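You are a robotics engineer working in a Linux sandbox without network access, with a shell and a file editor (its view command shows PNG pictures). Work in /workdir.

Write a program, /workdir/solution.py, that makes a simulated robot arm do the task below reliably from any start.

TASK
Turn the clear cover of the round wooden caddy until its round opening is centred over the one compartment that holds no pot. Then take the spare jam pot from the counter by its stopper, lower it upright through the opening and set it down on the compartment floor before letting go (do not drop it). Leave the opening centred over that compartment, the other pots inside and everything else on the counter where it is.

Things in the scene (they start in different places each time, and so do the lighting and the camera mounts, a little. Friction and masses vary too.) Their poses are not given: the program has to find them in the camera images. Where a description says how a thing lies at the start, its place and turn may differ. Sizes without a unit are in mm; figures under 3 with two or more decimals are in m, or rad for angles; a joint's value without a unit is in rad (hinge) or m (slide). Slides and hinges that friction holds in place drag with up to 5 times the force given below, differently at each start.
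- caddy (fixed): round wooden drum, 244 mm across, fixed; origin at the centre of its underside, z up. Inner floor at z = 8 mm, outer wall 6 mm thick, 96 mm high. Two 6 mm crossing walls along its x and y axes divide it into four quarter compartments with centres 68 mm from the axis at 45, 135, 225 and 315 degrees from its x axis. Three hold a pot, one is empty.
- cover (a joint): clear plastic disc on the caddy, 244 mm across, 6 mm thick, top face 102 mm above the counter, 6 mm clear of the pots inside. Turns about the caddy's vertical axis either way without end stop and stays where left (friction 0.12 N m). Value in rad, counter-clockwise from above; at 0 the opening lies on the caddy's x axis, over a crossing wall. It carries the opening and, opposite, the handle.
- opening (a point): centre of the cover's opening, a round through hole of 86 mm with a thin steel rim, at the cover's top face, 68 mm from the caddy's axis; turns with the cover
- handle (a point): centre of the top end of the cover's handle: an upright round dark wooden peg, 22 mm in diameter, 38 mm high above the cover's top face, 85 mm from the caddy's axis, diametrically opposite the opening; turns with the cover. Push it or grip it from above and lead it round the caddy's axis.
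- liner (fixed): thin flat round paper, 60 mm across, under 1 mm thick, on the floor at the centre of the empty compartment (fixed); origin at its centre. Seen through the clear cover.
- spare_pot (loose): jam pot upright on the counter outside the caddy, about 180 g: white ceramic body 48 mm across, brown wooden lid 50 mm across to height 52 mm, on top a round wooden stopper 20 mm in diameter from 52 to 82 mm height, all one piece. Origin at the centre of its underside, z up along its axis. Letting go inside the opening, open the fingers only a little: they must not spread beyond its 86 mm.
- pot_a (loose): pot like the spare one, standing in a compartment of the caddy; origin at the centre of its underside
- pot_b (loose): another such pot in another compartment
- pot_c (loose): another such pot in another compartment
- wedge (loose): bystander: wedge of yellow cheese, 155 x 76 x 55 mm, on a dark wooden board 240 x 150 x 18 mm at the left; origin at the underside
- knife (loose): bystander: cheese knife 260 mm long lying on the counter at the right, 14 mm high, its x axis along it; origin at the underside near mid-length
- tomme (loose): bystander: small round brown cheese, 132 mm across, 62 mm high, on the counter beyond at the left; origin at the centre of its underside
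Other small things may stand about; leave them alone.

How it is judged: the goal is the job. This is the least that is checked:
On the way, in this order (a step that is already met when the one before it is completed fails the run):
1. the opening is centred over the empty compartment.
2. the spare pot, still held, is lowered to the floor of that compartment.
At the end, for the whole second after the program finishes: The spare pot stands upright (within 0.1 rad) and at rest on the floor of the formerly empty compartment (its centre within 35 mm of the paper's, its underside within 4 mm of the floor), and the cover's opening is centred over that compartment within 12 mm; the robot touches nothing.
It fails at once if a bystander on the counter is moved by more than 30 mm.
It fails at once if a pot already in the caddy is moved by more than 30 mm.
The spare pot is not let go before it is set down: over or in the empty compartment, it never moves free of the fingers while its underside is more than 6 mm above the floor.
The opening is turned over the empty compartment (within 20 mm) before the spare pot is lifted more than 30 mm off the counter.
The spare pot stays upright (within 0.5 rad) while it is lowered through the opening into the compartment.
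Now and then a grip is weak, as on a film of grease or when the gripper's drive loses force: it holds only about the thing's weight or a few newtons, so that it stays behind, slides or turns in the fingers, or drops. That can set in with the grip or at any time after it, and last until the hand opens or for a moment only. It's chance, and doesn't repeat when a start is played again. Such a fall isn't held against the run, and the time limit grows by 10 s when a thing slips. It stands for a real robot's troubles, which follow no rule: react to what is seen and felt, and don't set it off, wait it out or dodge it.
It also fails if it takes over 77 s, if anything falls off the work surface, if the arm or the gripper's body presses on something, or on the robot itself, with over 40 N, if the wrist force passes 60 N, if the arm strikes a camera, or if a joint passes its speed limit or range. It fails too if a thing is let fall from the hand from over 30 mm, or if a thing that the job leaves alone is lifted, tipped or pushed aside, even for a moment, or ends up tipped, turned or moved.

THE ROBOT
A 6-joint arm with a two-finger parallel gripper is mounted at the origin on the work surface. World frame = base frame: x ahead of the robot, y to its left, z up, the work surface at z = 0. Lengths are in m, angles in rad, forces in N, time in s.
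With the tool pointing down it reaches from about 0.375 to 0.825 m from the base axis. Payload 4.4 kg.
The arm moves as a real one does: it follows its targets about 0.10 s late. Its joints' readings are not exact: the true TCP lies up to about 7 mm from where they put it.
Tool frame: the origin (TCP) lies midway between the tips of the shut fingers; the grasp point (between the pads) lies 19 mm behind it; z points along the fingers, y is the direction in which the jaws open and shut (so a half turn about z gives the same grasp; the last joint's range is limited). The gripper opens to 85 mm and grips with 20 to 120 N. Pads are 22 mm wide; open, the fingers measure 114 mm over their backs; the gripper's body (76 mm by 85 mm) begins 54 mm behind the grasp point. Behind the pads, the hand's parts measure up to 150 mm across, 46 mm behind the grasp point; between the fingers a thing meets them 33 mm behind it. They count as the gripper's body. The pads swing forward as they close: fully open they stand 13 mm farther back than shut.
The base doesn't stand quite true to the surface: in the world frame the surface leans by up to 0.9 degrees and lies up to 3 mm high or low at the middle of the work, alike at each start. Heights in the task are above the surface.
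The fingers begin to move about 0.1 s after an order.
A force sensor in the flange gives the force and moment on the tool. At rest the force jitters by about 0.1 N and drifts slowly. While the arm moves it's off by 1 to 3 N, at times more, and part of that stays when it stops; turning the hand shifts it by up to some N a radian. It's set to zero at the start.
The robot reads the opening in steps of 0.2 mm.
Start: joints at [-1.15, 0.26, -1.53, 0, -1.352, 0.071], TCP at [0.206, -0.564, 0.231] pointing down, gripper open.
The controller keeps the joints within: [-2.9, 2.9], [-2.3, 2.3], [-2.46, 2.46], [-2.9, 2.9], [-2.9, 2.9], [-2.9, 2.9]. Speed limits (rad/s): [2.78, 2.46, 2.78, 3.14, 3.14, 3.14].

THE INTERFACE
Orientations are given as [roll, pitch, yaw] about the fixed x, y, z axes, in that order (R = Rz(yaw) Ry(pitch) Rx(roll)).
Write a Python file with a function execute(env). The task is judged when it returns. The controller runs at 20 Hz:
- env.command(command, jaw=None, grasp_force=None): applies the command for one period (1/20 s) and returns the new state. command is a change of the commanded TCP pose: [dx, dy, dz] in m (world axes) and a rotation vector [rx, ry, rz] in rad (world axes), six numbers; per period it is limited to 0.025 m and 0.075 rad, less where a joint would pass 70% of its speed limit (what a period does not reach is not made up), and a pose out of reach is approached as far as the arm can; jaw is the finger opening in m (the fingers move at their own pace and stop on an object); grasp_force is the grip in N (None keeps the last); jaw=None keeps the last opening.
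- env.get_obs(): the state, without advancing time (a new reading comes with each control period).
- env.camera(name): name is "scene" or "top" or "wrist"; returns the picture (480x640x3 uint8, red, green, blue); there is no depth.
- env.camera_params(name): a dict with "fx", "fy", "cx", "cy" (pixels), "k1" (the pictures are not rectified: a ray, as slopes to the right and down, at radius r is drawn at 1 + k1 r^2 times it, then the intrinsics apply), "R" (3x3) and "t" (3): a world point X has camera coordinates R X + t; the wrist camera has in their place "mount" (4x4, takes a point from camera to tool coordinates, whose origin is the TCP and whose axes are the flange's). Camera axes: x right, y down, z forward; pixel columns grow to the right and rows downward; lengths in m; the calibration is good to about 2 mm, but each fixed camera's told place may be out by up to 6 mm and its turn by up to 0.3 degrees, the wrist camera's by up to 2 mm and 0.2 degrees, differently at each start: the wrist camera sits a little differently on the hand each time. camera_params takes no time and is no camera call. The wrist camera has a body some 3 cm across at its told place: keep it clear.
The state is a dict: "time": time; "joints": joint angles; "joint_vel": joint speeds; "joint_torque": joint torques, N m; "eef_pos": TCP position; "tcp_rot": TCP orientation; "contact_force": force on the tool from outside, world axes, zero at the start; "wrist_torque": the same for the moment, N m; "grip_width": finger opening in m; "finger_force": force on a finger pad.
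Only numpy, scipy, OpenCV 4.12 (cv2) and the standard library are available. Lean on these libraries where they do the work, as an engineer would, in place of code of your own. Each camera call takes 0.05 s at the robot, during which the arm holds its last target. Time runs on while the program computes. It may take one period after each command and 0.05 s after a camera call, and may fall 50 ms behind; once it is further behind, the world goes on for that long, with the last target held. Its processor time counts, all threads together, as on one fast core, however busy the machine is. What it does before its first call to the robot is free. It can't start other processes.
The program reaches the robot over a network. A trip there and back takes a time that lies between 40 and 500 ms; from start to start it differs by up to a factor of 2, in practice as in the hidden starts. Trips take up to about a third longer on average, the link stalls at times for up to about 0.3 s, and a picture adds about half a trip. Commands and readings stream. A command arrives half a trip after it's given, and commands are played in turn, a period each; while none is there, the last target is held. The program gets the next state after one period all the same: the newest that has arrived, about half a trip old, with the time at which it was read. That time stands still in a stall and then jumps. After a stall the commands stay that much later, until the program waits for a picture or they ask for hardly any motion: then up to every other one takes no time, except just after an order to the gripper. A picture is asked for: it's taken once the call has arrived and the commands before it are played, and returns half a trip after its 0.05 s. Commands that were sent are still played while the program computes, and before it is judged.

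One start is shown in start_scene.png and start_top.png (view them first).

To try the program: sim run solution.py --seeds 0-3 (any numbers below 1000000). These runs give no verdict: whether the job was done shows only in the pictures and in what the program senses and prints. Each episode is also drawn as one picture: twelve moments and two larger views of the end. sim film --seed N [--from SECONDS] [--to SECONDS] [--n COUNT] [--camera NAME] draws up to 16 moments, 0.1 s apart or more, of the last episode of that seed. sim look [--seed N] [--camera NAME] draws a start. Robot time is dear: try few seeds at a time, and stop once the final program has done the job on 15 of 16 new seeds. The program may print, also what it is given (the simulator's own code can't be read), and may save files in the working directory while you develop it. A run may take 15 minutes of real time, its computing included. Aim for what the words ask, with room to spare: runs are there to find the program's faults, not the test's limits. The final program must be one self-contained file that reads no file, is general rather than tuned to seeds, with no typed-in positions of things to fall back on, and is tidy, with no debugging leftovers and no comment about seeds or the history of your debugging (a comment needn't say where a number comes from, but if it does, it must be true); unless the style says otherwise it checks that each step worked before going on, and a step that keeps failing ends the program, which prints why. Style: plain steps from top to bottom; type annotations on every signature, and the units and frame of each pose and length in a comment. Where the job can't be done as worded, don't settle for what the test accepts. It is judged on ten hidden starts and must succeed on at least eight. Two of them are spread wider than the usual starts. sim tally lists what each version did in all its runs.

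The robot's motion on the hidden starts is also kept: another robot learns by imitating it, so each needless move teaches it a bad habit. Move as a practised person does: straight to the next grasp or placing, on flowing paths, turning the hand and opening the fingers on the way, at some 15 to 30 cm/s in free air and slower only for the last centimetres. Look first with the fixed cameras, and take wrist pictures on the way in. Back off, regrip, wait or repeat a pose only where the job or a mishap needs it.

View /workdir/start_scene.png

View /workdir/start_top.png

```bash
cd /workdir; ls -la; sim --help; sim run --help; sim look --help; sim film --help; nproc; python3 -V
```

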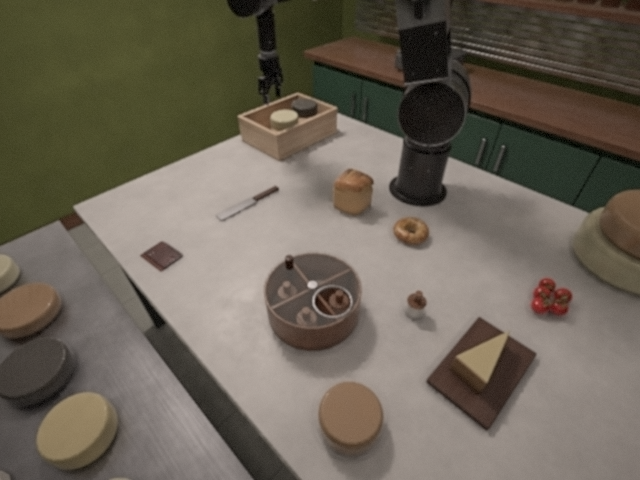

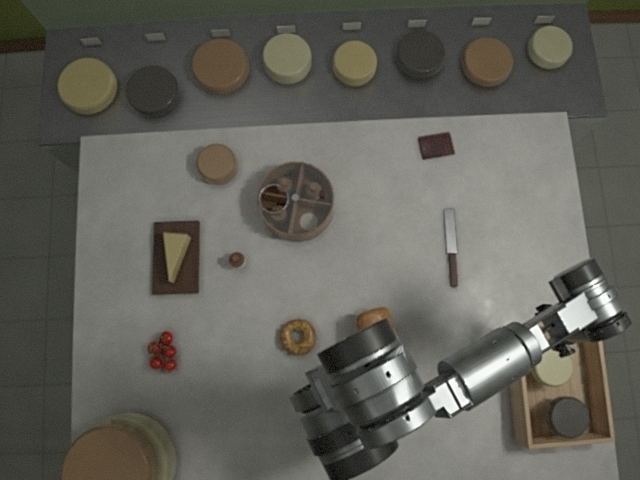

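```text
total 800
drwxr-xr-x  3 agent agent   4096 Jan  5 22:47 .
drwxr-xr-x 23 root  root    4096 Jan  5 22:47 ..
drwxr-xr-x  2 agent agent   4096 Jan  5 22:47 pics
-rw-r--r--  1 agent agent 389363 Jan  1  1970 start_scene.png
-rw-r--r--  1 agent agent 412800 Jan  1  1970 start_top.png
usage: sim [-h] {run,look,film,tally} ...

positional arguments:
  {run,look,film,tally}

options:
  -h, --help            show this help message and exit
usage: sim run [-h] [--seeds SEEDS] [--film] program

positional arguments:
  program

options:
  -h, --help     show this help message and exit
  --seeds SEEDS
  --film
usage: sim look [-h] [--seed SEED] [--camera CAMERA]

options:
  -h, --help       show this help message and exit
  --seed SEED
  --camera CAMERA
usage: sim film [-h] [--seed SEED] [--from START] [--to STOP] [--n N]
                [--camera CAMERA]

options:
  -h, --help       show this help message and exit
  --seed SEED
  --from START
  --to STOP
  --n N
  --camera CAMERA
4
Python 3.13.15
```

```bash
cd /workdir; ls -la pics; mkdir -p data; cat > grab.py <<'E'
import numpy as np, cv2, pickle, os, time
def execute(env):
    d={'obs':env.get_obs()}
    for n in ('scene','top','wrist'):
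        d[n]=env.camera(n); d[n+'_p']=env.camera_params(n)
        print(n, env.get_obs()['time'])
    k=len(os.listdir('data'))
    pickle.dump(d,open('data/start_%d.pkl'%int(time.time()*1000),'wb'))
    if k==0:
        print({a:b for a,b in d.items() if a not in('scene','top','wrist')})
E
sim run grab.py --seeds 0; ls data pics; sim look --seed 1 --camera top; ls pics
```

```text
total 8
drwxr-xr-x 2 agent agent 4096 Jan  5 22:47 .
drwxr-xr-x 3 agent agent 4096 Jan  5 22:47 ..
seed 0: ran (1.89 s)
  peaks (forces smoothed over 0.04 s; joint_speed as a share of its limit): {'wrist_N': 0.02, 'joint_speed': 0.0}
  printed:
    scene 0.15
    top 0.3417
    wrist 0.5417
    {'obs': {'time': 0.0, 'joints': array([-1.14982441e+00,  2.60492799e-01, -1.53041536e+00,  8.19680529e-05,
           -1.35170213e+00,  7.12531516e-02]), 'joint_vel': array([ 0.0014509 , -0.00080515, -0.00254179, -0.00079677, -0.00267862,
            0.00019574]), 'joint_torque': array([ 6.20460424e-01, -7.19394999e+01,  3.61245344e+01, -1.31620611e+00,
            2.49442905e-02,  1.58887504e-02]), 'eef_pos': array([ 0.2054963 , -0.56338418,  0.23074573]), 'tcp_rot': array([-3.14158521e+00,  1.02075231e-03, -1.22099541e+00]), 'contact_force': array([0., 0., 0.]), 'wrist_torque': array([-6.04332893e-05, -8.50315688e-04,  5.14364803e-04]), 'finger_force': 0.0, 'grip_width': 0.085442}, 'scene_p': {'fx': 359.4722373798058, 'fy': 359.4722373798058, 'cx': 317.4708775494202, 'cy': 240.7966334301302, 'k1': -0.02099060633749188, 'R': array([[-0.71917939,  0.69465534,  0.01532873],
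           [ 0.47963336,  0.5122866 , -0.71240036],
           [-0.50272542, -0.50499148, -0.70160584]]), 't': array([ 0.36071985, -0.20197945,  1.36346299])}, 'top_p': {'fx': 548.3071740224742, 'fy': 548.3071740224742, 'cx': 328.81518069206606, 'cy': 236.35063390983984, 'k1': -0.07173861120935002, 'R': array([[-1.93021435e-02, -9.99813652e-01, -2.97629387e-04],
           [-9.79053011e-01,  1.89616908e-02, -2.02720637e-01],
           [ 2.02688504e-01, -3.62154789e-03, -9.79236567e-01]]), 't': array([0.02605952, 0.55821432, 1.68085486])}, 'wrist_p': {'fx': 463.2939689735516, 'fy': 463.2939689735516, 'cx': 323.0839037973695, 'cy': 243.34657479410797, 'k1': 0.011596702294516705, 'mount': array([[ 7.93710374e-04, -9.56034255e-01, -2.93253940e-01,
             7.52639065e-02],
           [ 9.99999684e-01,  7.43619343e-04,  2.82296491e-04,
            -2.03985279e-02],
           [-5.18158128e-05, -2.93254072e-01,  9.56034543e-01,
            -1.42167435e-01],
           [ 0.00000000e+00,  0.00000000e+00,  0.00000000e+00,
             1.00000000e+00]])}}
1 run
data:
start_1799213815667.pkl

pics:
picture: /workdir/pics/look_1.png
look_1.png
```

```bash
cd /workdir; sim run grab.py --seeds 1-11 | grep -E "seed|wrist " ; ls data; cat > mont.py <<'E'
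import pickle,glob,cv2,numpy as np
fs=sorted(glob.glob('data/start_*.pkl'))
D=[pickle.load(open(f,'rb')) for f in fs]
for n in('top','scene'):
    ims=[d[n][:,:,::-1] for d in D]
    cv2.imwrite(f'pics/m_{n}.png',np.vstack([np.hstack(ims[i:i+3]) for i in range(0,12,3)]))
cv2.imwrite('pics/w.png',D[0]['wrist'][:,:,::-1])
for d in D:
    for n in ('top','scene'):
        p=d[n+'_p']; print(n,np.round(-p['R'].T@p['t'],3),round(p['fx']),end=' ')
    print(np.round(d['wrist_p']['mount'][:3,3],4), d['wrist_p']['fx'])
E
python3 mont.py
```

View /workdir/pics/m_top.png

View /workdir/pics/m_scene.png

View /workdir/pics/w.png

```text
seed 1: ran (1.87 s)
    wrist 0.5333
seed 2: ran (1.82 s)
    wrist 0.4833
seed 3: ran (2.04 s)
    wrist 0.675
seed 4: ran (1.99 s)
    wrist 0.6333
seed 5: ran (1.82 s)
    wrist 0.4833
seed 6: ran (1.78 s)
    wrist 0.45
seed 7: ran (1.85 s)
    wrist 0.5083
seed 8: ran (1.88 s)
    wrist 0.5417
seed 9: ran (1.88 s)
    wrist 0.5417
seed 10: ran (1.95 s)
    wrist 0.6
seed 11: ran (1.82 s)
    wrist 0.4833
start_1799213815667.pkl
start_1799213832020.pkl
start_1799213832797.pkl
start_1799213832943.pkl
start_1799213833233.pkl
start_1799213837110.pkl
start_1799213837922.pkl
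start_1799213837956.pkl
start_1799213838386.pkl
start_1799213841772.pkl
start_1799213842587.pkl
start_1799213842726.pkl
top [0.206 0.022 1.759] 548 scene [1.042 0.541 0.807] 359 [ 0.0753 -0.0204 -0.1422] 463.2939689735516
top [0.189 0.032 1.78 ] 548 scene [1.044 0.52  0.769] 359 [ 0.0753 -0.0204 -0.1422] 463.2939689735516
top [0.201 0.049 1.786] 548 scene [1.061 0.548 0.793] 359 [ 0.0753 -0.0204 -0.1422] 463.2939689735516
top [0.214 0.032 1.786] 548 scene [1.06  0.532 0.794] 359 [ 0.0753 -0.0204 -0.1422] 463.2939689735516
top [0.19  0.019 1.784] 548 scene [1.058 0.557 0.794] 359 [ 0.0753 -0.0204 -0.1422] 463.2939689735516
top [0.199 0.044 1.771] 548 scene [1.048 0.529 0.793] 359 [ 0.0753 -0.0204 -0.1422] 463.2939689735516
top [0.226 0.018 1.773] 548 scene [1.043 0.536 0.8  ] 359 [ 0.0753 -0.0204 -0.1422] 463.2939689735516
top [0.186 0.023 1.764] 548 scene [1.036 0.524 0.768] 359 [ 0.0753 -0.0204 -0.1422] 463.2939689735516
top [0.221 0.041 1.776] 548 scene [1.075 0.541 0.767] 359 [ 0.0753 -0.0204 -0.1422] 463.2939689735516
top [0.199 0.031 1.785] 548 scene [1.049 0.548 0.78 ] 359 [ 0.0753 -0.0204 -0.1422] 463.2939689735516
top [0.196 0.024 1.791] 548 scene [1.036 0.558 0.792] 359 [ 0.0753 -0.0204 -0.1422] 463.2939689735516
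top [0.226 0.022 1.79 ] 548 scene [1.045 0.546 0.791] 359 [ 0.0753 -0.0204 -0.1422] 463.2939689735516
```

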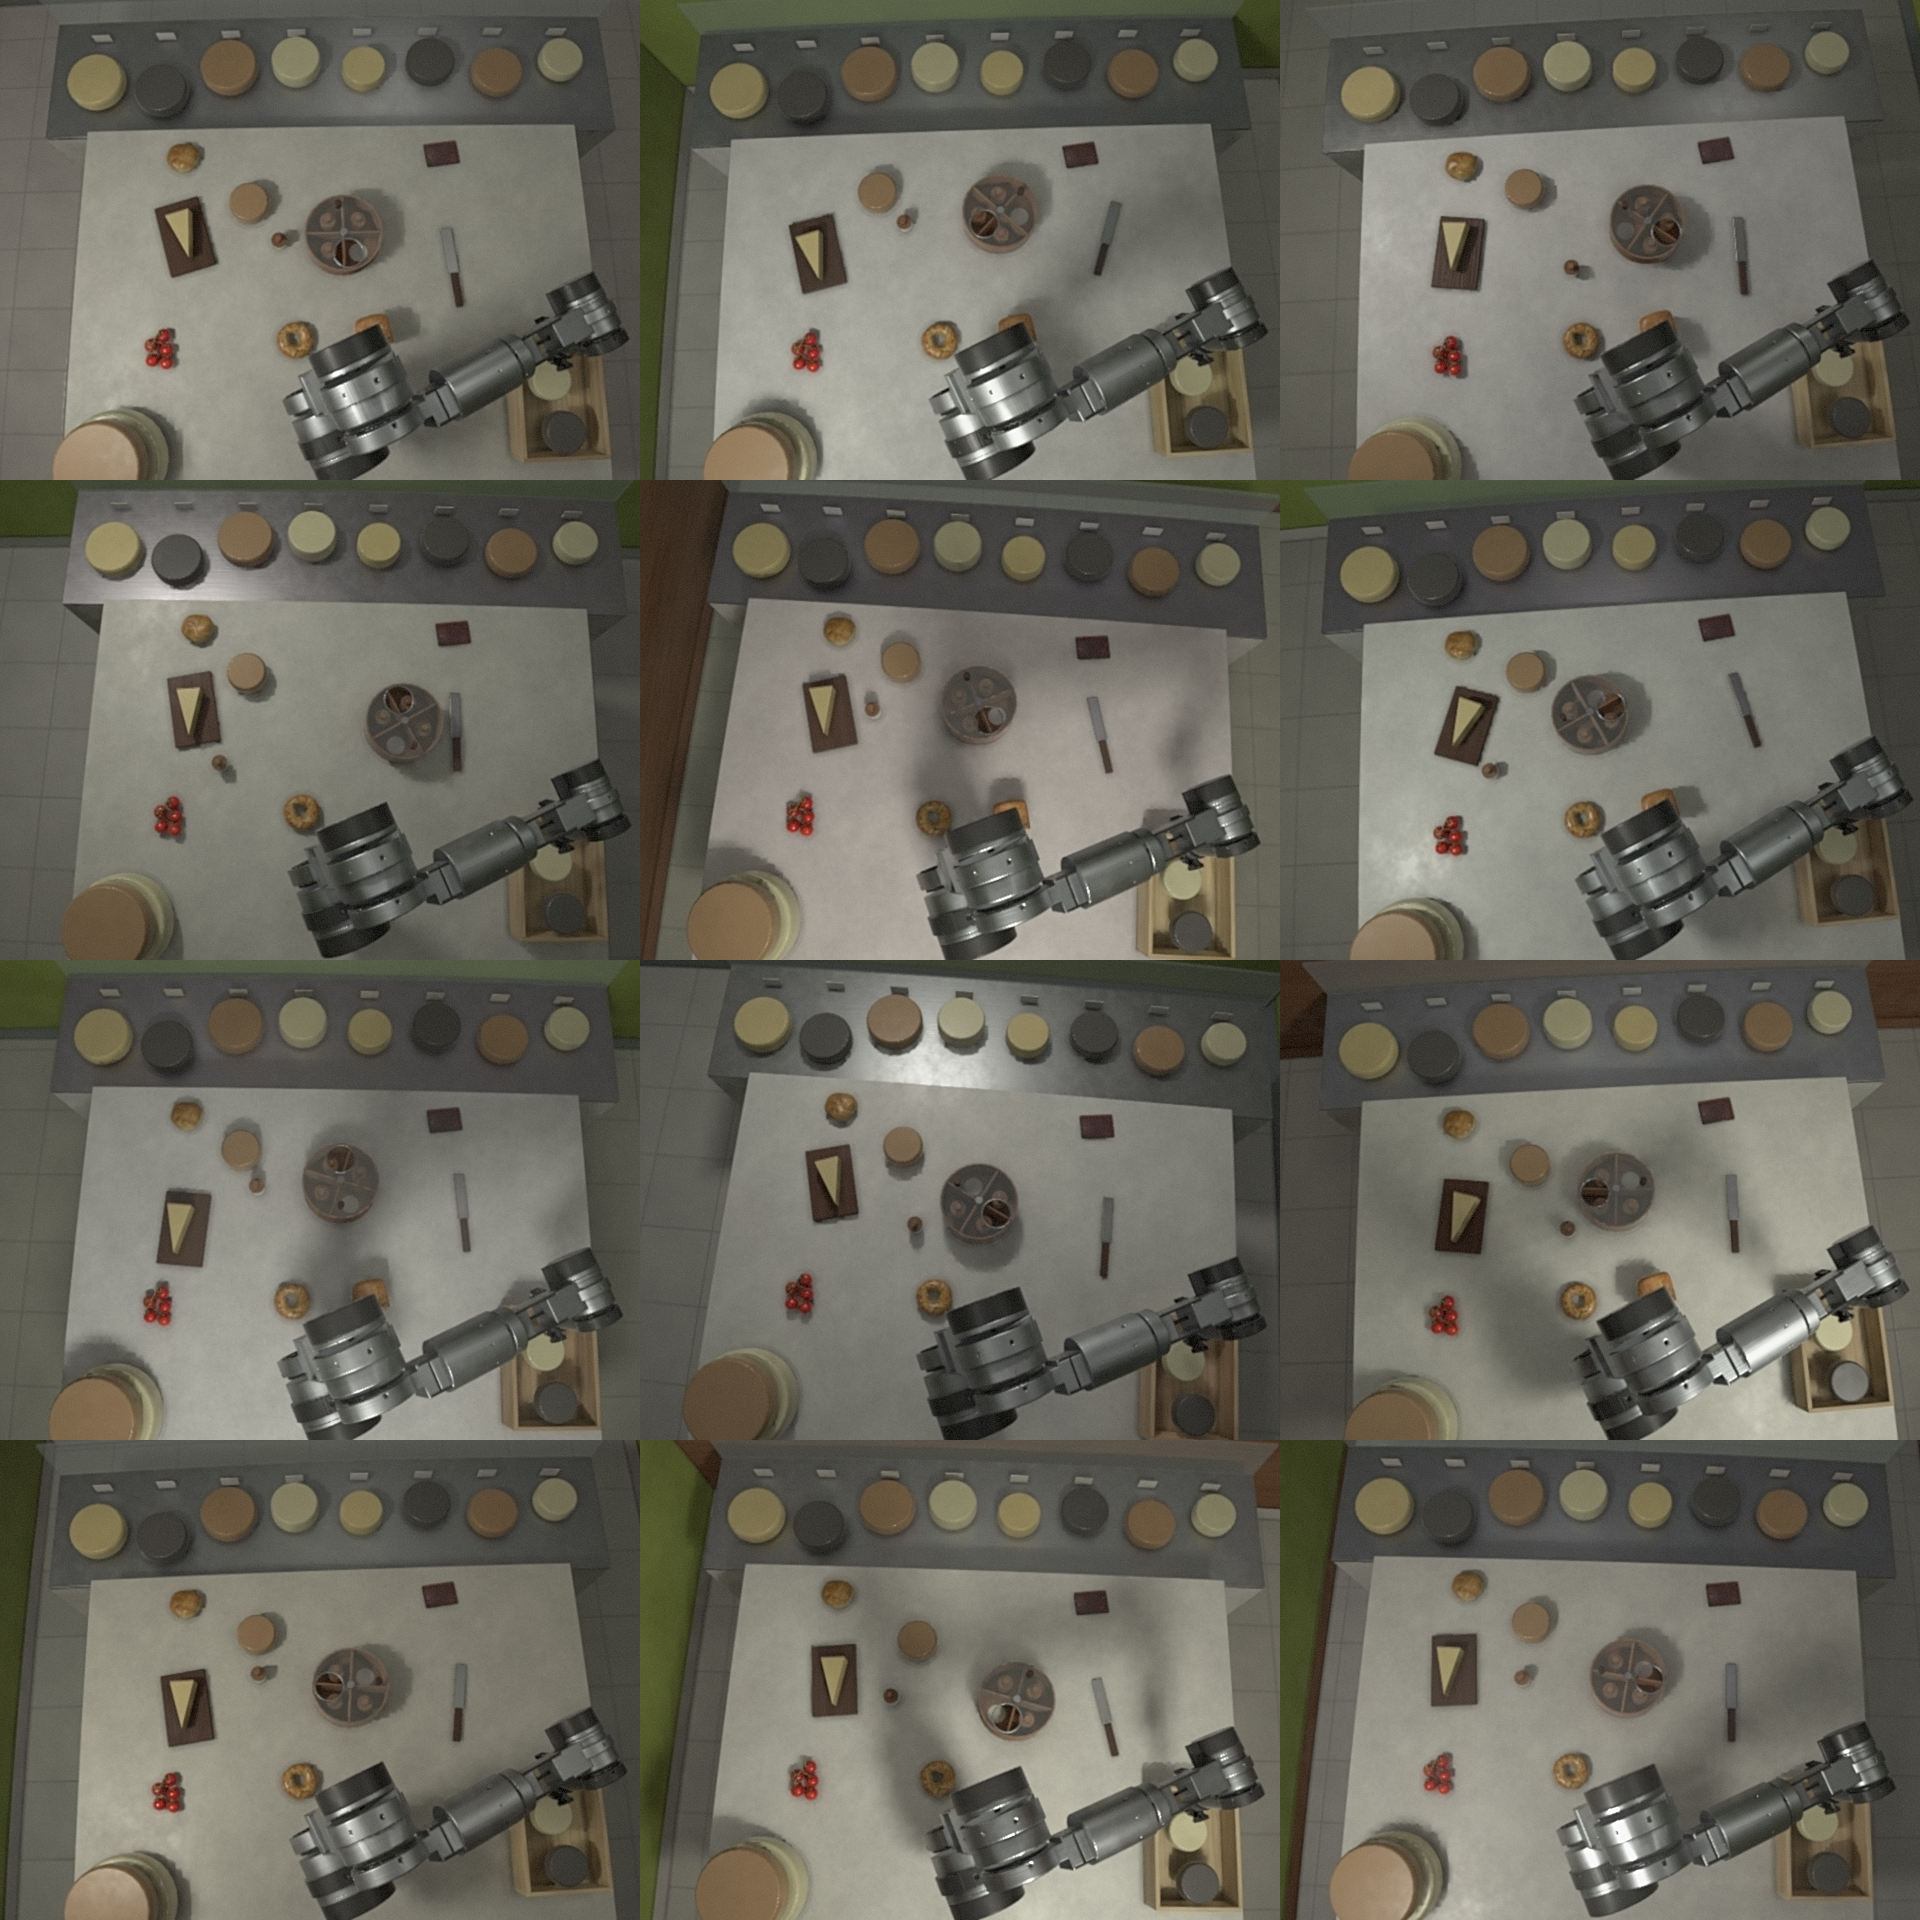

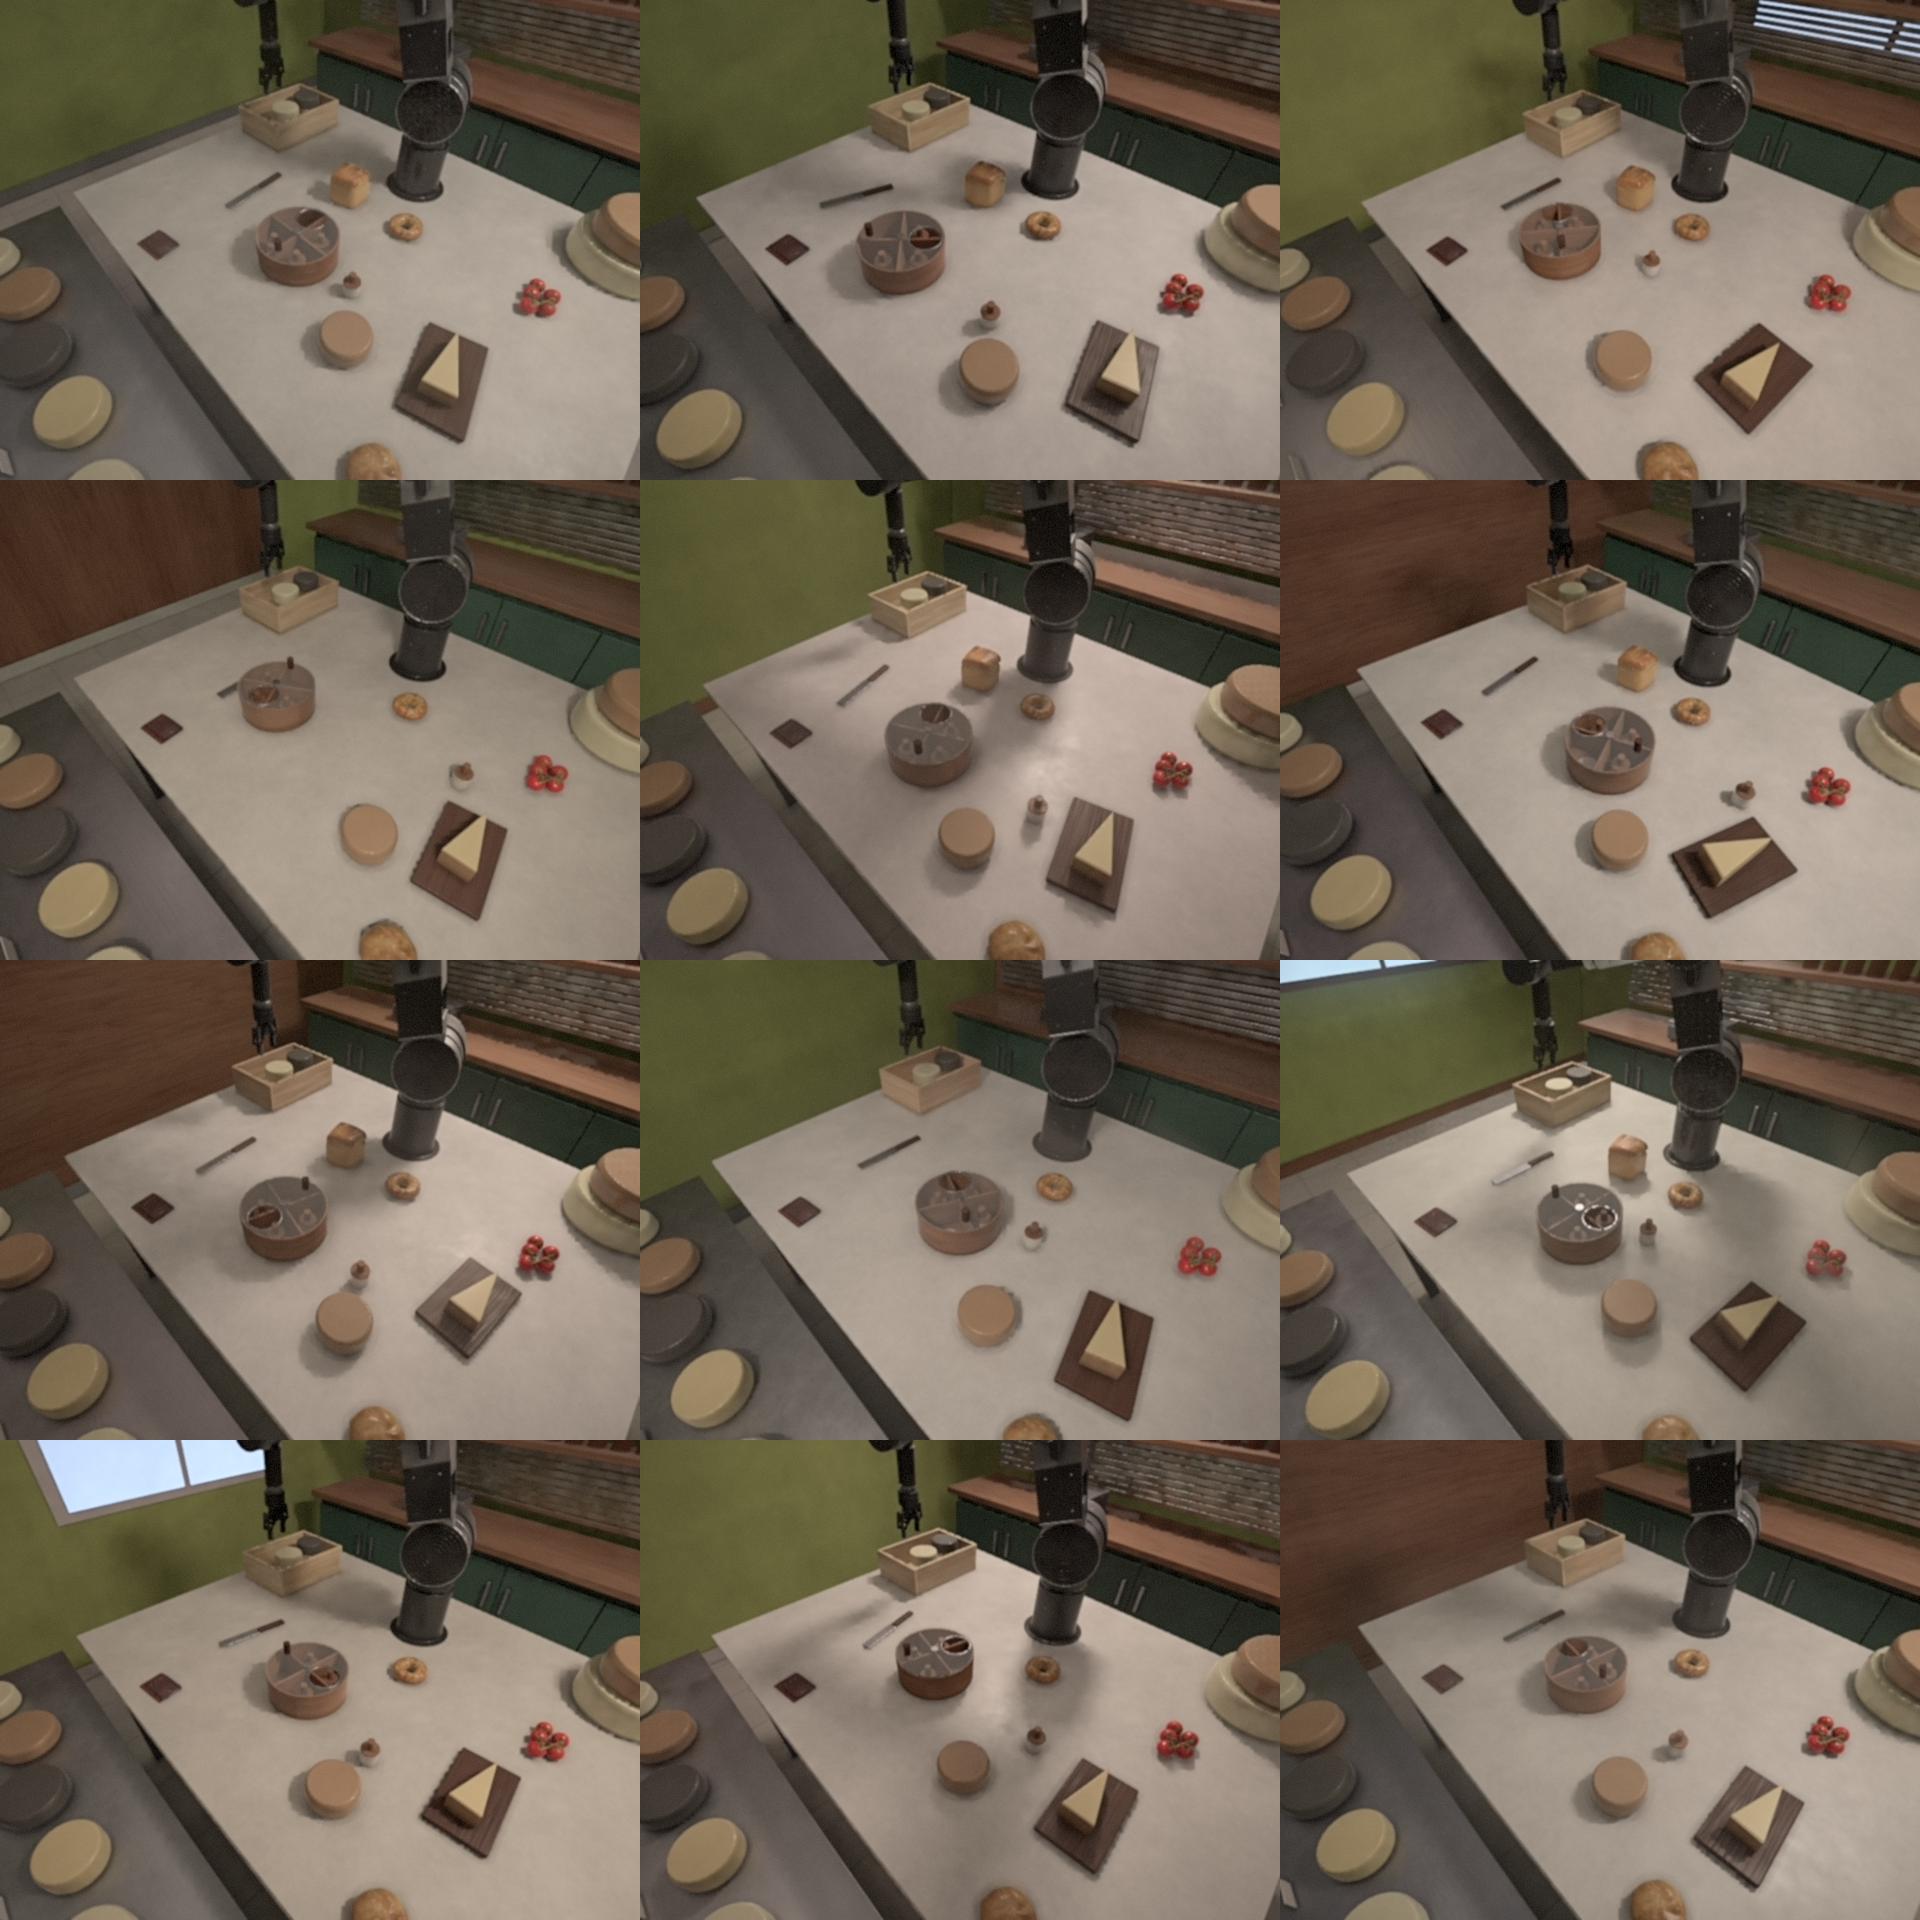

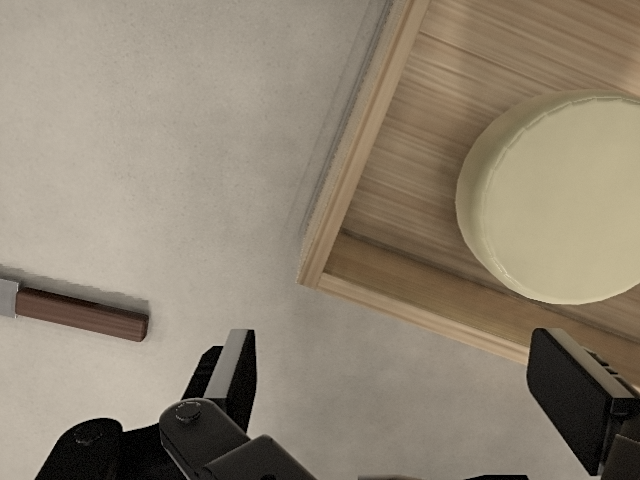

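```bash
cd /workdir; cat > dev.py <<'E'
import pickle,glob,cv2,numpy as np
D=[pickle.load(open(f,'rb')) for f in sorted(glob.glob('data/start_*.pkl'))]
def proj(p,X):
    c=X@p['R'].T+p['t']; s=c[...,:2]/c[...,2:]; s=s*(1+p['k1']*(s**2).sum(-1,keepdims=True))
    return s*[p['fx'],p['fy']]+[p['cx'],p['cy']]
def rect(im,p,c,half,step,z):
    a=np.arange(-half,half+step/2,step)
    X=np.stack(np.broadcast_arrays(c[0]-a[:,None],c[1]-a[None,:],z),-1)
    return cv2.remap(im,proj(p,X).astype(np.float32),None,cv2.INTER_CUBIC),X
if __name__=='__main__':
    out=[];o2=[]
    for d in D:
        r,X=rect(d['top'],d['top_p'],(0.55,0),0.5,0.003,0.1)
        g=cv2.cvtColor(r,cv2.COLOR_RGB2GRAY)
        cs=cv2.HoughCircles(r[:,:,2].copy(),cv2.HOUGH_GRADIENT,1,50,param1=50,param2=12,minRadius=39,maxRadius=42)
        u,v,_=cs[0,0]; c=X[int(v),int(u)]; print(c,len(cs[0]))
        out.append(rect(d['top'],d['top_p'],c,0.15,0.00075,0.1)[0])
        o2.append(rect(d['scene'],d['scene_p'],c,0.15,0.00075,0.1)[0])
    for n,o in(('a',out),('b',o2)):
        m=np.vstack([np.hstack(o[i:i+4]) for i in range(0,12,4)])[:,:,::-1]
        cv2.imwrite(f'pics/{n}.png',cv2.convertScaleAbs(m,alpha=1.5))
E
python3 dev.py
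```

View /workdir/pics/a.png

View /workdir/pics/b.png

```text
[ 0.558 -0.022  0.1  ] 1
[ 0.618 -0.067  0.1  ] 1
[ 0.588 -0.1    0.1  ] 1
[ 0.525 -0.196  0.1  ] 1
[0.594 0.011 0.1  ] 1
[0.564 0.08  0.1  ] 1
[ 0.609 -0.019  0.1  ] 1
[0.537 0.011 0.1  ] 1
[ 0.564 -0.01   0.1  ] 1
[ 0.525 -0.034  0.1  ] 1
[ 0.474 -0.109  0.1  ] 1
[ 0.522 -0.043  0.1  ] 1
```

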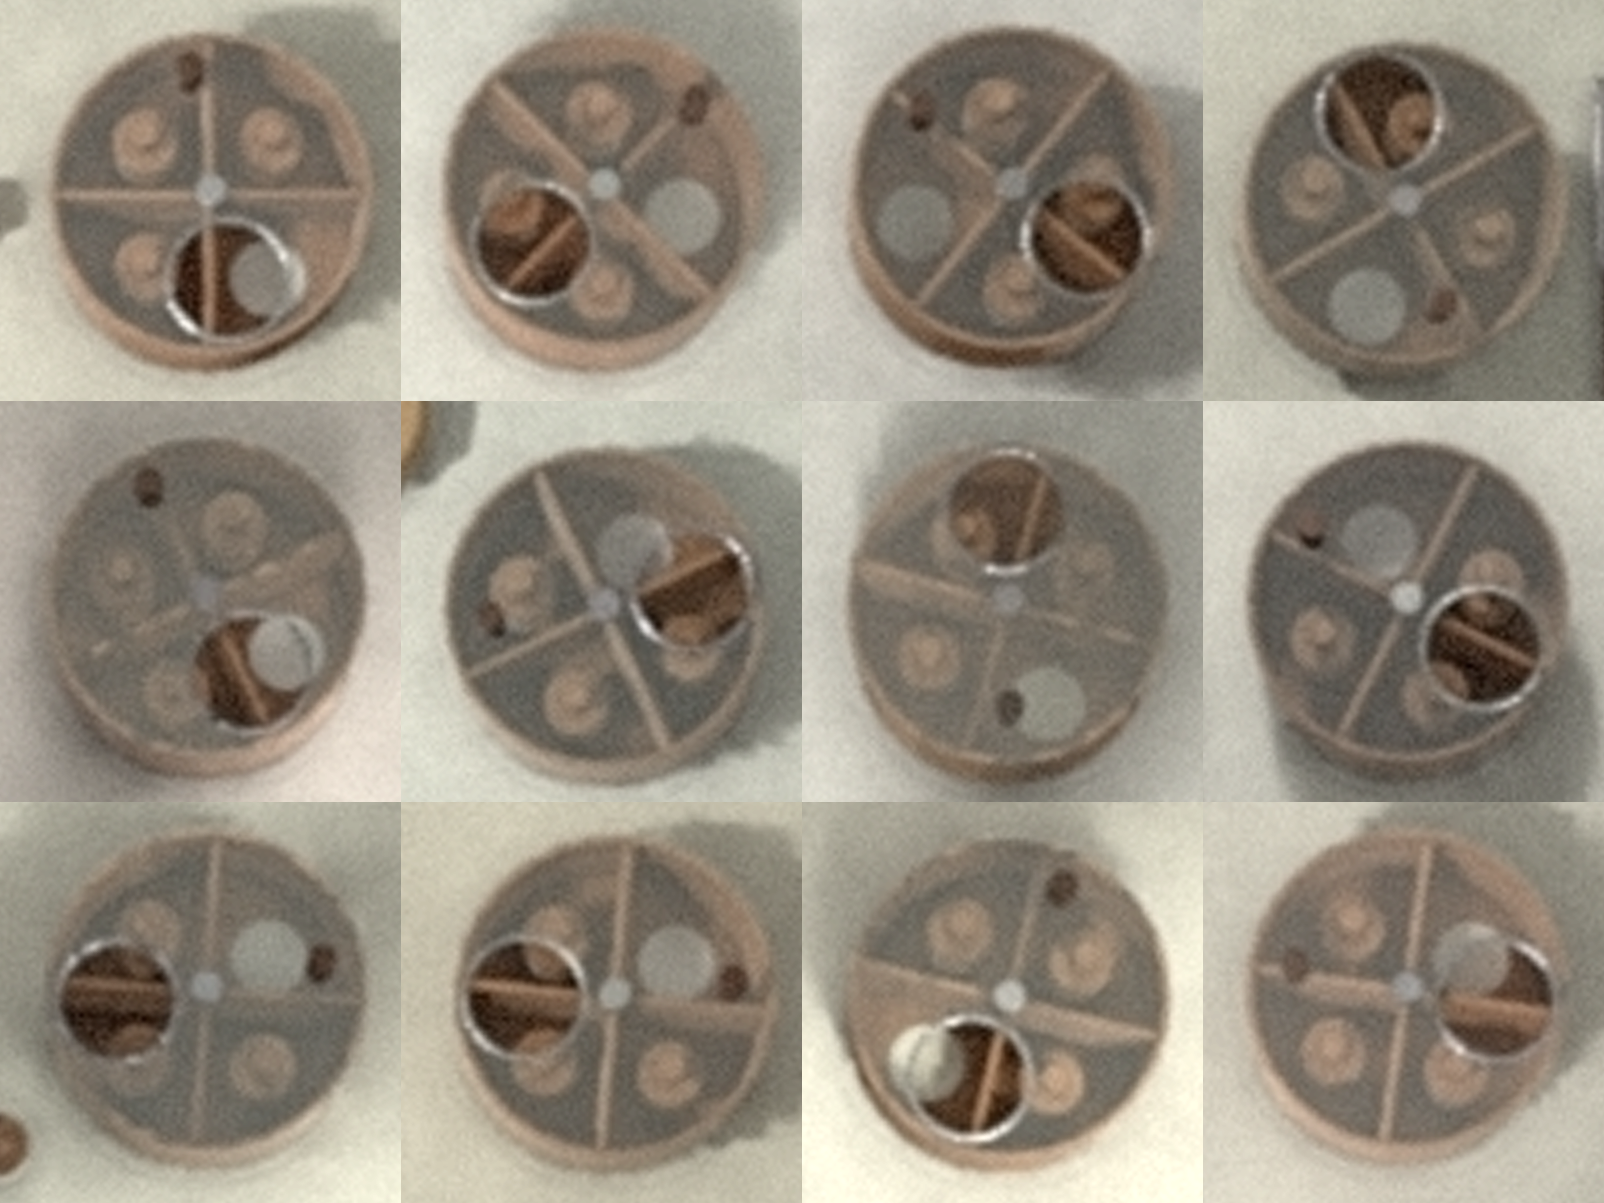

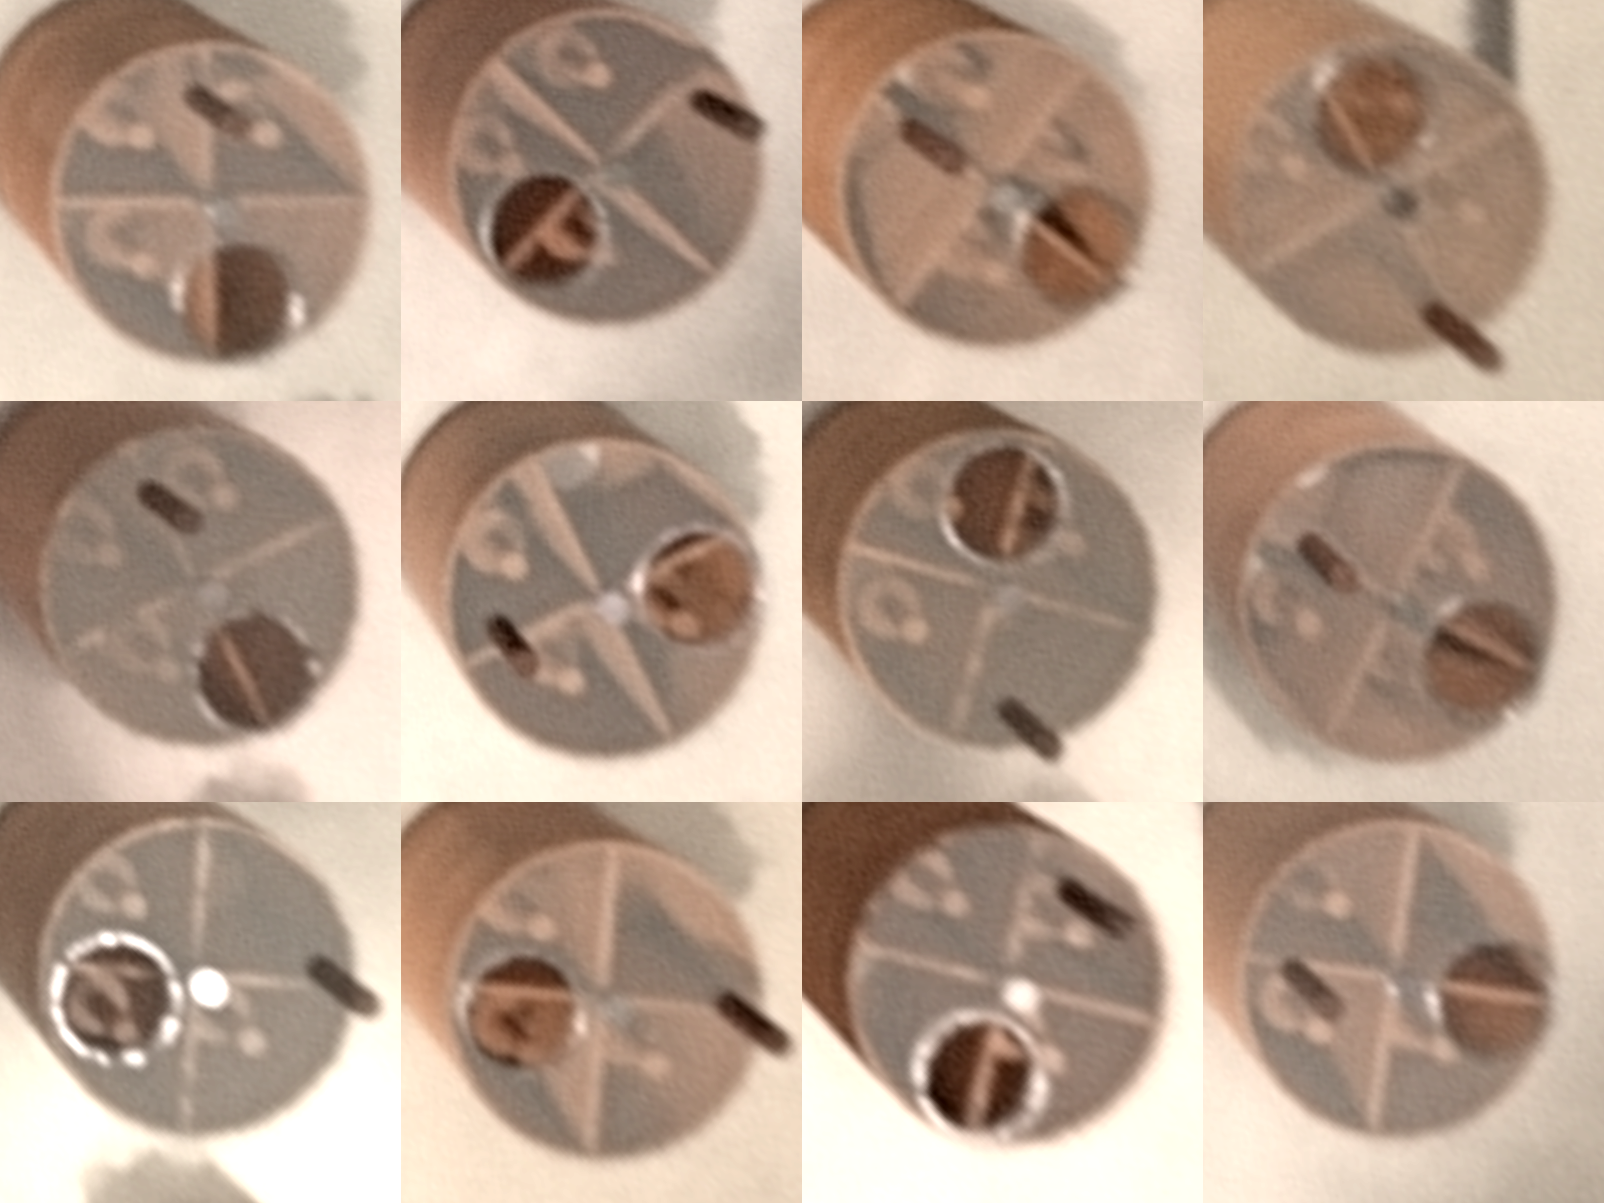

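```bash
cd /workdir; cat > lib.py <<'E'
from __future__ import annotations
from dataclasses import dataclass, replace
from typing import Any, Callable
import cv2, numpy as np
from scipy.interpolate import BSpline
from scipy.ndimage import map_coordinates, gaussian_filter1d
from scipy.optimize import least_squares
from scipy.spatial.transform import Rotation
cv2.setNumThreads(1)
CADDY_R=.122; COVER_Z=.102; WALL_Z=.096; FLOOR_Z=.008; OPEN_R=.043; OPEN_ARM=.068; HANDLE_ARM=.085; HANDLE_Z=.14; HANDLE_R=.011
LID_R=.025; LID_Z=.052; STOP_R=.01; STOP_Z=.082
UP=np.array([0,0,1.])
def ray(a):
    a=np.asarray(a,float); return np.stack([np.cos(a),np.sin(a),np.zeros_like(a)],-1)
def wrap(a): return (a+np.pi)%(2*np.pi)-np.pi
class View:
    def __init__(s,image,p,obs=None):
        s.image=cv2.GaussianBlur(image.astype(np.float32),(0,0),0.7); s.p=p
        if 'mount' in p:
            T=Rotation.from_euler('xyz',obs['tcp_rot']).as_matrix()
            s.R=(T@p['mount'][:3,:3]).T; s.eye=obs['eef_pos']+T@p['mount'][:3,3]
        else:
            s.R=p['R']; s.eye=-p['R'].T@p['t']
    def pixels(s,X):
        p=s.p; c=(X-s.eye)@s.R.T; q=c[...,:2]/c[...,2:]; q=q*(1+p['k1']*(q**2).sum(-1,keepdims=True))
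        return q*[p['fx'],p['fy']]+[p['cx'],p['cy']]
    def colours(s,X):
        px=s.pixels(X).astype(np.float32)
        return cv2.remap(s.image,px.reshape(-1,px.shape[-2],2),None,cv2.INTER_LINEAR,borderMode=cv2.BORDER_REPLICATE).reshape(X.shape)
STEP=.004
def grid(z):
    x,y=np.meshgrid(np.arange(0.15,1.0,STEP),np.arange(-.7,.7,STEP),indexing='ij')
    return np.stack([x,y,np.full_like(x,z)],-1)
def disc_match(m,r,margin):
    n=int(round((r+margin)/STEP)); a=np.arange(-n,n+1)*STEP
    t=np.clip((r-np.hypot(*np.meshgrid(a,a)))/STEP+.5,0,1).astype(np.float32)
    return np.pad(cv2.matchTemplate(m.astype(np.float32),t,cv2.TM_CCOEFF_NORMED),n)
def brown(c): return (c[...,0]-c[...,1])/(c[...,0]+c[...,1]+10)
def disc(r,n=60):
    k=np.arange(n)+.5
    return r*np.sqrt(k/n)[:,None]*ray(k*np.pi*(3-5**.5))
def find_caddy(top):
    G=grid(COVER_Z/2); c=top.colours(G)
    m=disc_match(-np.log(c[...,1]+10),CADDY_R,.02)+disc_match(np.clip(brown(c)-np.median(brown(c)),0,.04),CADDY_R,.02)
    i=np.unravel_index(m.argmax(),m.shape); ctr=G[i]*[1,1,0]
    m2=m.copy(); m2[np.linalg.norm(G-G[i],axis=-1)<.1]=0
    A=np.radians(np.arange(360)); d=ray(A)[:,None]
    hole=top.colours(ctr+OPEN_ARM*d+COVER_Z*UP+disc(.04))[...,2].mean(1)
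    peg=top.colours(ctr+HANDLE_ARM*d*-1+.125*UP+disc(.01))[...,2].mean(1)
    cover=A[np.argmin(hole+peg)]
    cc=top.colours(ctr+OPEN_ARM*d+FLOOR_Z*UP+disc(.028)); pale=(cc[...,2]-.5*cc[...,0]).mean(1)
    pale=np.median(cc[...,2]-.4*cc[...,0],axis=1)
    arms=ctr+np.linspace(.02,.11,20)[:,None]*d+WALL_Z*UP; side=.008*ray(A+np.pi/2)[:,None]
    r=[top.colours(arms+k*side)[...,0] for k in(-1,0,1)]
    ridge=(r[1]-np.maximum(r[0],r[2])).mean(1).reshape(4,90).mean(0)
    w=ridge.argmax(); cand=(w+45+90*np.arange(4))%360
    e=cand[pale[cand].argmax()]
    print('caddy',ctr.round(3),round(m.max(),2),round(m2.max(),2),'cover',np.degrees(cover).round(),'empty',e,pale.argmax(),np.sort(pale[cand]).round(1),ridge.max().round(1))
    return ctr,cover,A[e]
def find_pot(top,scene,ctr):
    G=grid(.056)
    ms=[disc_match(np.clip(brown(v.colours(G)),-1,.25),LID_R,.02) for v in(top,scene)]
    m=ms[0]+.5*cv2.dilate(ms[1],np.ones((9,9)))
    m[np.linalg.norm((G-ctr)[...,:2],axis=-1)<CADDY_R+.02]=0
    i=np.unravel_index(m.argmax(),m.shape)
    m2=m.copy(); m2[np.linalg.norm(G-G[i],axis=-1)<.04]=0; j=np.unravel_index(m2.argmax(),m.shape)
    print('   pot',G[i].round(3),m[i].round(2),ms[0][i].round(2),'next',G[j].round(2),m2.max().round(2),ms[0][j].round(2),'dist',np.linalg.norm((G[i]-ctr)[:2]).round(3))
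    return G[i]*[1,1,0]
E
cat > t1.py <<'E'
from lib import *
from dev import D
import time
for d in D:
    t0=time.time()
    t=View(d['top'],d['top_p']);s=View(d['scene'],d['scene_p'])
    c=find_caddy(t); find_pot(t,s,c[0])
print(time.time()-t0)
E
python3 t1.py
```

```text
caddy [ 0.562 -0.032  0.   ] 1.42 1.26 cover 348.0 empty 224 233 [32.  32.8 34.1 42.9] 8.1
   pot [0.55  0.176 0.056] 1.4 0.94 next [ 0.28 -0.08  0.06] 0.9 0.7 dist 0.208
caddy [ 0.642 -0.072  0.   ] 1.55 1.29 cover 335.0 empty 234 266 [ 9.9 30.1 32.2 35.2] -2.3
   pot [0.614 0.24  0.056] 1.4 0.94 next [0.61 0.55 0.06] 0.83 0.5 dist 0.313
caddy [ 0.598 -0.108  0.   ] 1.4 1.29 cover 236.0 empty 96 91 [10.9 28.8 29.7 41. ] 10.2
   pot [0.474 0.144 0.056] 1.4 0.94 next [ 0.22 -0.64  0.06] 0.92 0.68 dist 0.281
caddy [ 0.526 -0.2    0.   ] 1.39 1.11 cover 206.0 empty 166 164 [18.2 30.6 32.1 45.9] 4.2
   pot [0.382 0.384 0.056] 1.4 0.94 next [0.51 0.52 0.06] 0.85 0.51 dist 0.601
caddy [0.594 0.012 0.   ] 1.2 1.16 cover 16.0 empty 303 262 [13.2 33.7 33.9 34. ] -0.7
   pot [0.562 0.348 0.056] 1.4 0.95 next [ 0.28 -0.08  0.06] 0.88 0.66 dist 0.338
caddy [0.566 0.076 0.   ] 1.49 1.25 cover 98.0 empty 7 340 [10.2 32.1 32.2 37.6] -2.9
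   pot [0.406 0.404 0.056] 1.28 0.83 next [ 0.64 -0.4   0.06] 0.88 0.69 dist 0.365
caddy [ 0.606 -0.024  0.   ] 1.43 1.27 cover 359.0 empty 210 217 [33.6 33.9 35.4 46.6] 7.2
   pot [0.594 0.244 0.056] 1.41 0.95 next [ 0.23 -0.56  0.06] 0.94 0.7 dist 0.268
caddy [0.542 0.008 0.   ] 1.35 1.25 cover 41.0 empty 18 17 [31.5 32.4 33.3 43.7] 6.5
   pot [0.454 0.204 0.056] 1.4 0.94 next [ 0.21 -0.64  0.06] 0.94 0.7 dist 0.215
caddy [ 0.582 -0.016  0.   ] 1.3 1.3 cover 96.0 empty 310 310 [34.6 34.8 36.2 50.3] -1.4
   pot [0.462 0.144 0.056] 1.39 0.94 next [0.49 0.44 0.06] 0.84 0.48 dist 0.2
caddy [ 0.538 -0.048  0.   ] 1.42 1.28 cover 89.0 empty 316 308 [31.5 31.5 32.1 45.7] -3.3
   pot [0.59  0.252 0.056] 1.4 0.94 next [0.58 0.44 0.06] 0.86 0.6 dist 0.304
caddy [ 0.482 -0.116  0.   ] 1.45 1.27 cover 354.0 empty 252 116 [ 6.5 34.2 35.  37.9] -0.3
   pot [0.478 0.288 0.056] 1.38 0.93 next [0.5  0.43 0.06] 0.87 0.51 dist 0.404
caddy [ 0.542 -0.048  0.   ] 1.57 1.28 cover 83.0 empty 306 313 [34.4 36.2 36.4 41.9] -1.0
   pot [0.526 0.292 0.056] 1.42 0.95 next [0.64 0.57 0.06] 0.98 0.66 dist 0.34
0.04230666160583496
```

```bash
cd /workdir; python3 - <<'E'
s=open('lib.py').read()
a=s.index("    G=grid(COVER_Z/2)"); b=s.index("    A=np.radians(np.arange(360))")
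s=s[:a]+'''    G=grid(COVER_Z/2); c=top.colours(G)
    cs=cv2.HoughCircles(c[...,2].astype(np.uint8),cv2.HOUGH_GRADIENT,1,10,param1=40,param2=7,minRadius=28,maxRadius=33)[0][:5]
    n=ray(np.linspace(0,2*np.pi,72,endpoint=False))
    def outline(C):
        P=C+CADDY_R*n
        P=P+COVER_Z*UP*(((P-top.eye)*n).sum(-1,keepdims=True)>0)
        return contrast(top,P,n,.003).mean(-1)
    res=sorted([climb(outline,G[int(v),int(u)]*[1,1,0],np.array([.024,.024,0]),3) for u,v,_ in cs],key=lambda r:-r[1])
    ctr=res[0][0]; m=np.array(res[0][1]); m2=np.array([r[1] for r in res if np.linalg.norm(r[0]-ctr)>.02]+[0])
'''+s[b:]
s=s.replace("def find_caddy",'''def contrast(v,P,n,gap):
    a,b=v.colours(P+gap*n)[...,2],v.colours(P-gap*n)[...,2]
    return np.tanh(8*(a-b)/(a+b+10))
def climb(score,start,reach,rounds):
    for _ in range(rounds):
        ax=[np.linspace(-r,r,9 if r else 1) for r in reach]
        C=start+np.stack(np.meshgrid(*ax),-1).reshape(-1,len(start))
        s=score(C[:,None]); start=C[s.argmax()]; reach=reach/3
    return start,float(s.max())
def find_caddy''')
open('lib.py','w').write(s)
E
python3 t1.py | grep -v pot
```

```text
caddy [ 0.564 -0.036  0.   ] 0.53 0.33 cover 345.0 empty 92 229 [12.6 31.2 32.7 33.3] 0.8
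caddy [ 0.625 -0.068  0.   ] 0.53 0.31 cover 130.0 empty 270 277 [14.8 31.5 32.7 47.8] 8.3
caddy [ 0.595 -0.111  0.   ] 0.65 0.27 cover 236.0 empty 56 93 [ 8.4 28.  29.2 29.4] 0.8
caddy [ 0.518 -0.2    0.   ] 0.54 0.23 cover 203.0 empty 116 158 [21.7 29.9 30.  30.5] -0.6
caddy [0.593 0.008 0.   ] 0.56 0.1 cover 14.0 empty 252 258 [33.5 33.7 34.  47.2] 1.8
caddy [0.558 0.072 0.   ] 0.54 0.28 cover 105.0 empty 17 348 [ 9.3 32.1 32.1 35.8] -1.1
caddy [ 0.607 -0.023  0.   ] 0.58 0.28 cover 0.0 empty 210 218 [33.8 33.9 35.2 46.5] 7.2
caddy [0.533 0.007 0.   ] 0.7 0.27 cover 238.0 empty 20 15 [22.9 31.1 31.4 43.6] 3.7
caddy [ 0.569 -0.013  0.   ] 0.48 0.24 cover 100.0 empty 310 312 [32.3 34.9 35.3 50.1] 3.5
caddy [ 0.53  -0.053  0.   ] 0.41 0.28 cover 259.0 empty 351 318 [11.4 30.  30.3 31.8] -2.6
caddy [ 0.475 -0.113  0.   ] 0.65 0.17 cover 155.0 empty 121 102 [35.1 35.5 37.6 53.3] 11.7
caddy [ 0.547 -0.052  0.   ] 0.37 0.26 cover 78.0 empty 161 313 [17.2 32.6 33.8 34.5] -3.5
0.05451488494873047
```

```bash
cd /workdir; sed -i 's/contrast(top,P,n,.003)/contrast(top,P,n,.007)/; s/np.tanh(8\*/np.tanh(4*/' lib.py; python3 t1.py | grep -v pot
```

```text
caddy [ 0.563 -0.037  0.   ] 0.52 0.35 cover 345.0 empty 94 231 [15.3 31.1 32.6 33.4] 1.0
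caddy [ 0.625 -0.068  0.   ] 0.52 0.37 cover 130.0 empty 270 276 [14.3 31.4 32.2 47.8] 8.4
caddy [ 0.594 -0.111  0.   ] 0.63 0.27 cover 236.0 empty 56 92 [ 8.1 28.1 29.1 29.4] 0.7
caddy [ 0.517 -0.201  0.   ] 0.51 0.26 cover 202.0 empty 117 156 [23.2 29.9 30.1 30.5] -0.9
caddy [0.593 0.009 0.   ] 0.53 0.15 cover 15.0 empty 253 256 [33.4 33.7 34.  47.2] 0.5
caddy [0.558 0.071 0.   ] 0.53 0.32 cover 105.0 empty 17 348 [ 9.2 32.1 32.2 36.6] -1.1
caddy [ 0.605 -0.023  0.   ] 0.55 0.3 cover 0.0 empty 210 202 [33.9 34.  35.4 46.6] 6.7
caddy [0.533 0.007 0.   ] 0.66 0.28 cover 238.0 empty 20 15 [20.3 30.8 31.2 43.6] 1.5
caddy [ 0.569 -0.014  0.   ] 0.46 0.27 cover 100.0 empty 310 310 [32.6 34.9 35.5 50.1] 4.7
caddy [ 0.528 -0.053  0.   ] 0.43 0.32 cover 258.0 empty 350 322 [12.  30.  30.2 31.4] -2.2
caddy [ 0.476 -0.112  0.   ] 0.65 0.15 cover 154.0 empty 122 103 [35.5 35.5 37.7 53.2] 9.3
caddy [ 0.543 -0.054  0.   ] 0.39 0.26 cover 80.0 empty 295 313 [32.6 35.3 36.4 40.1] -2.5
0.04909157752990723
```

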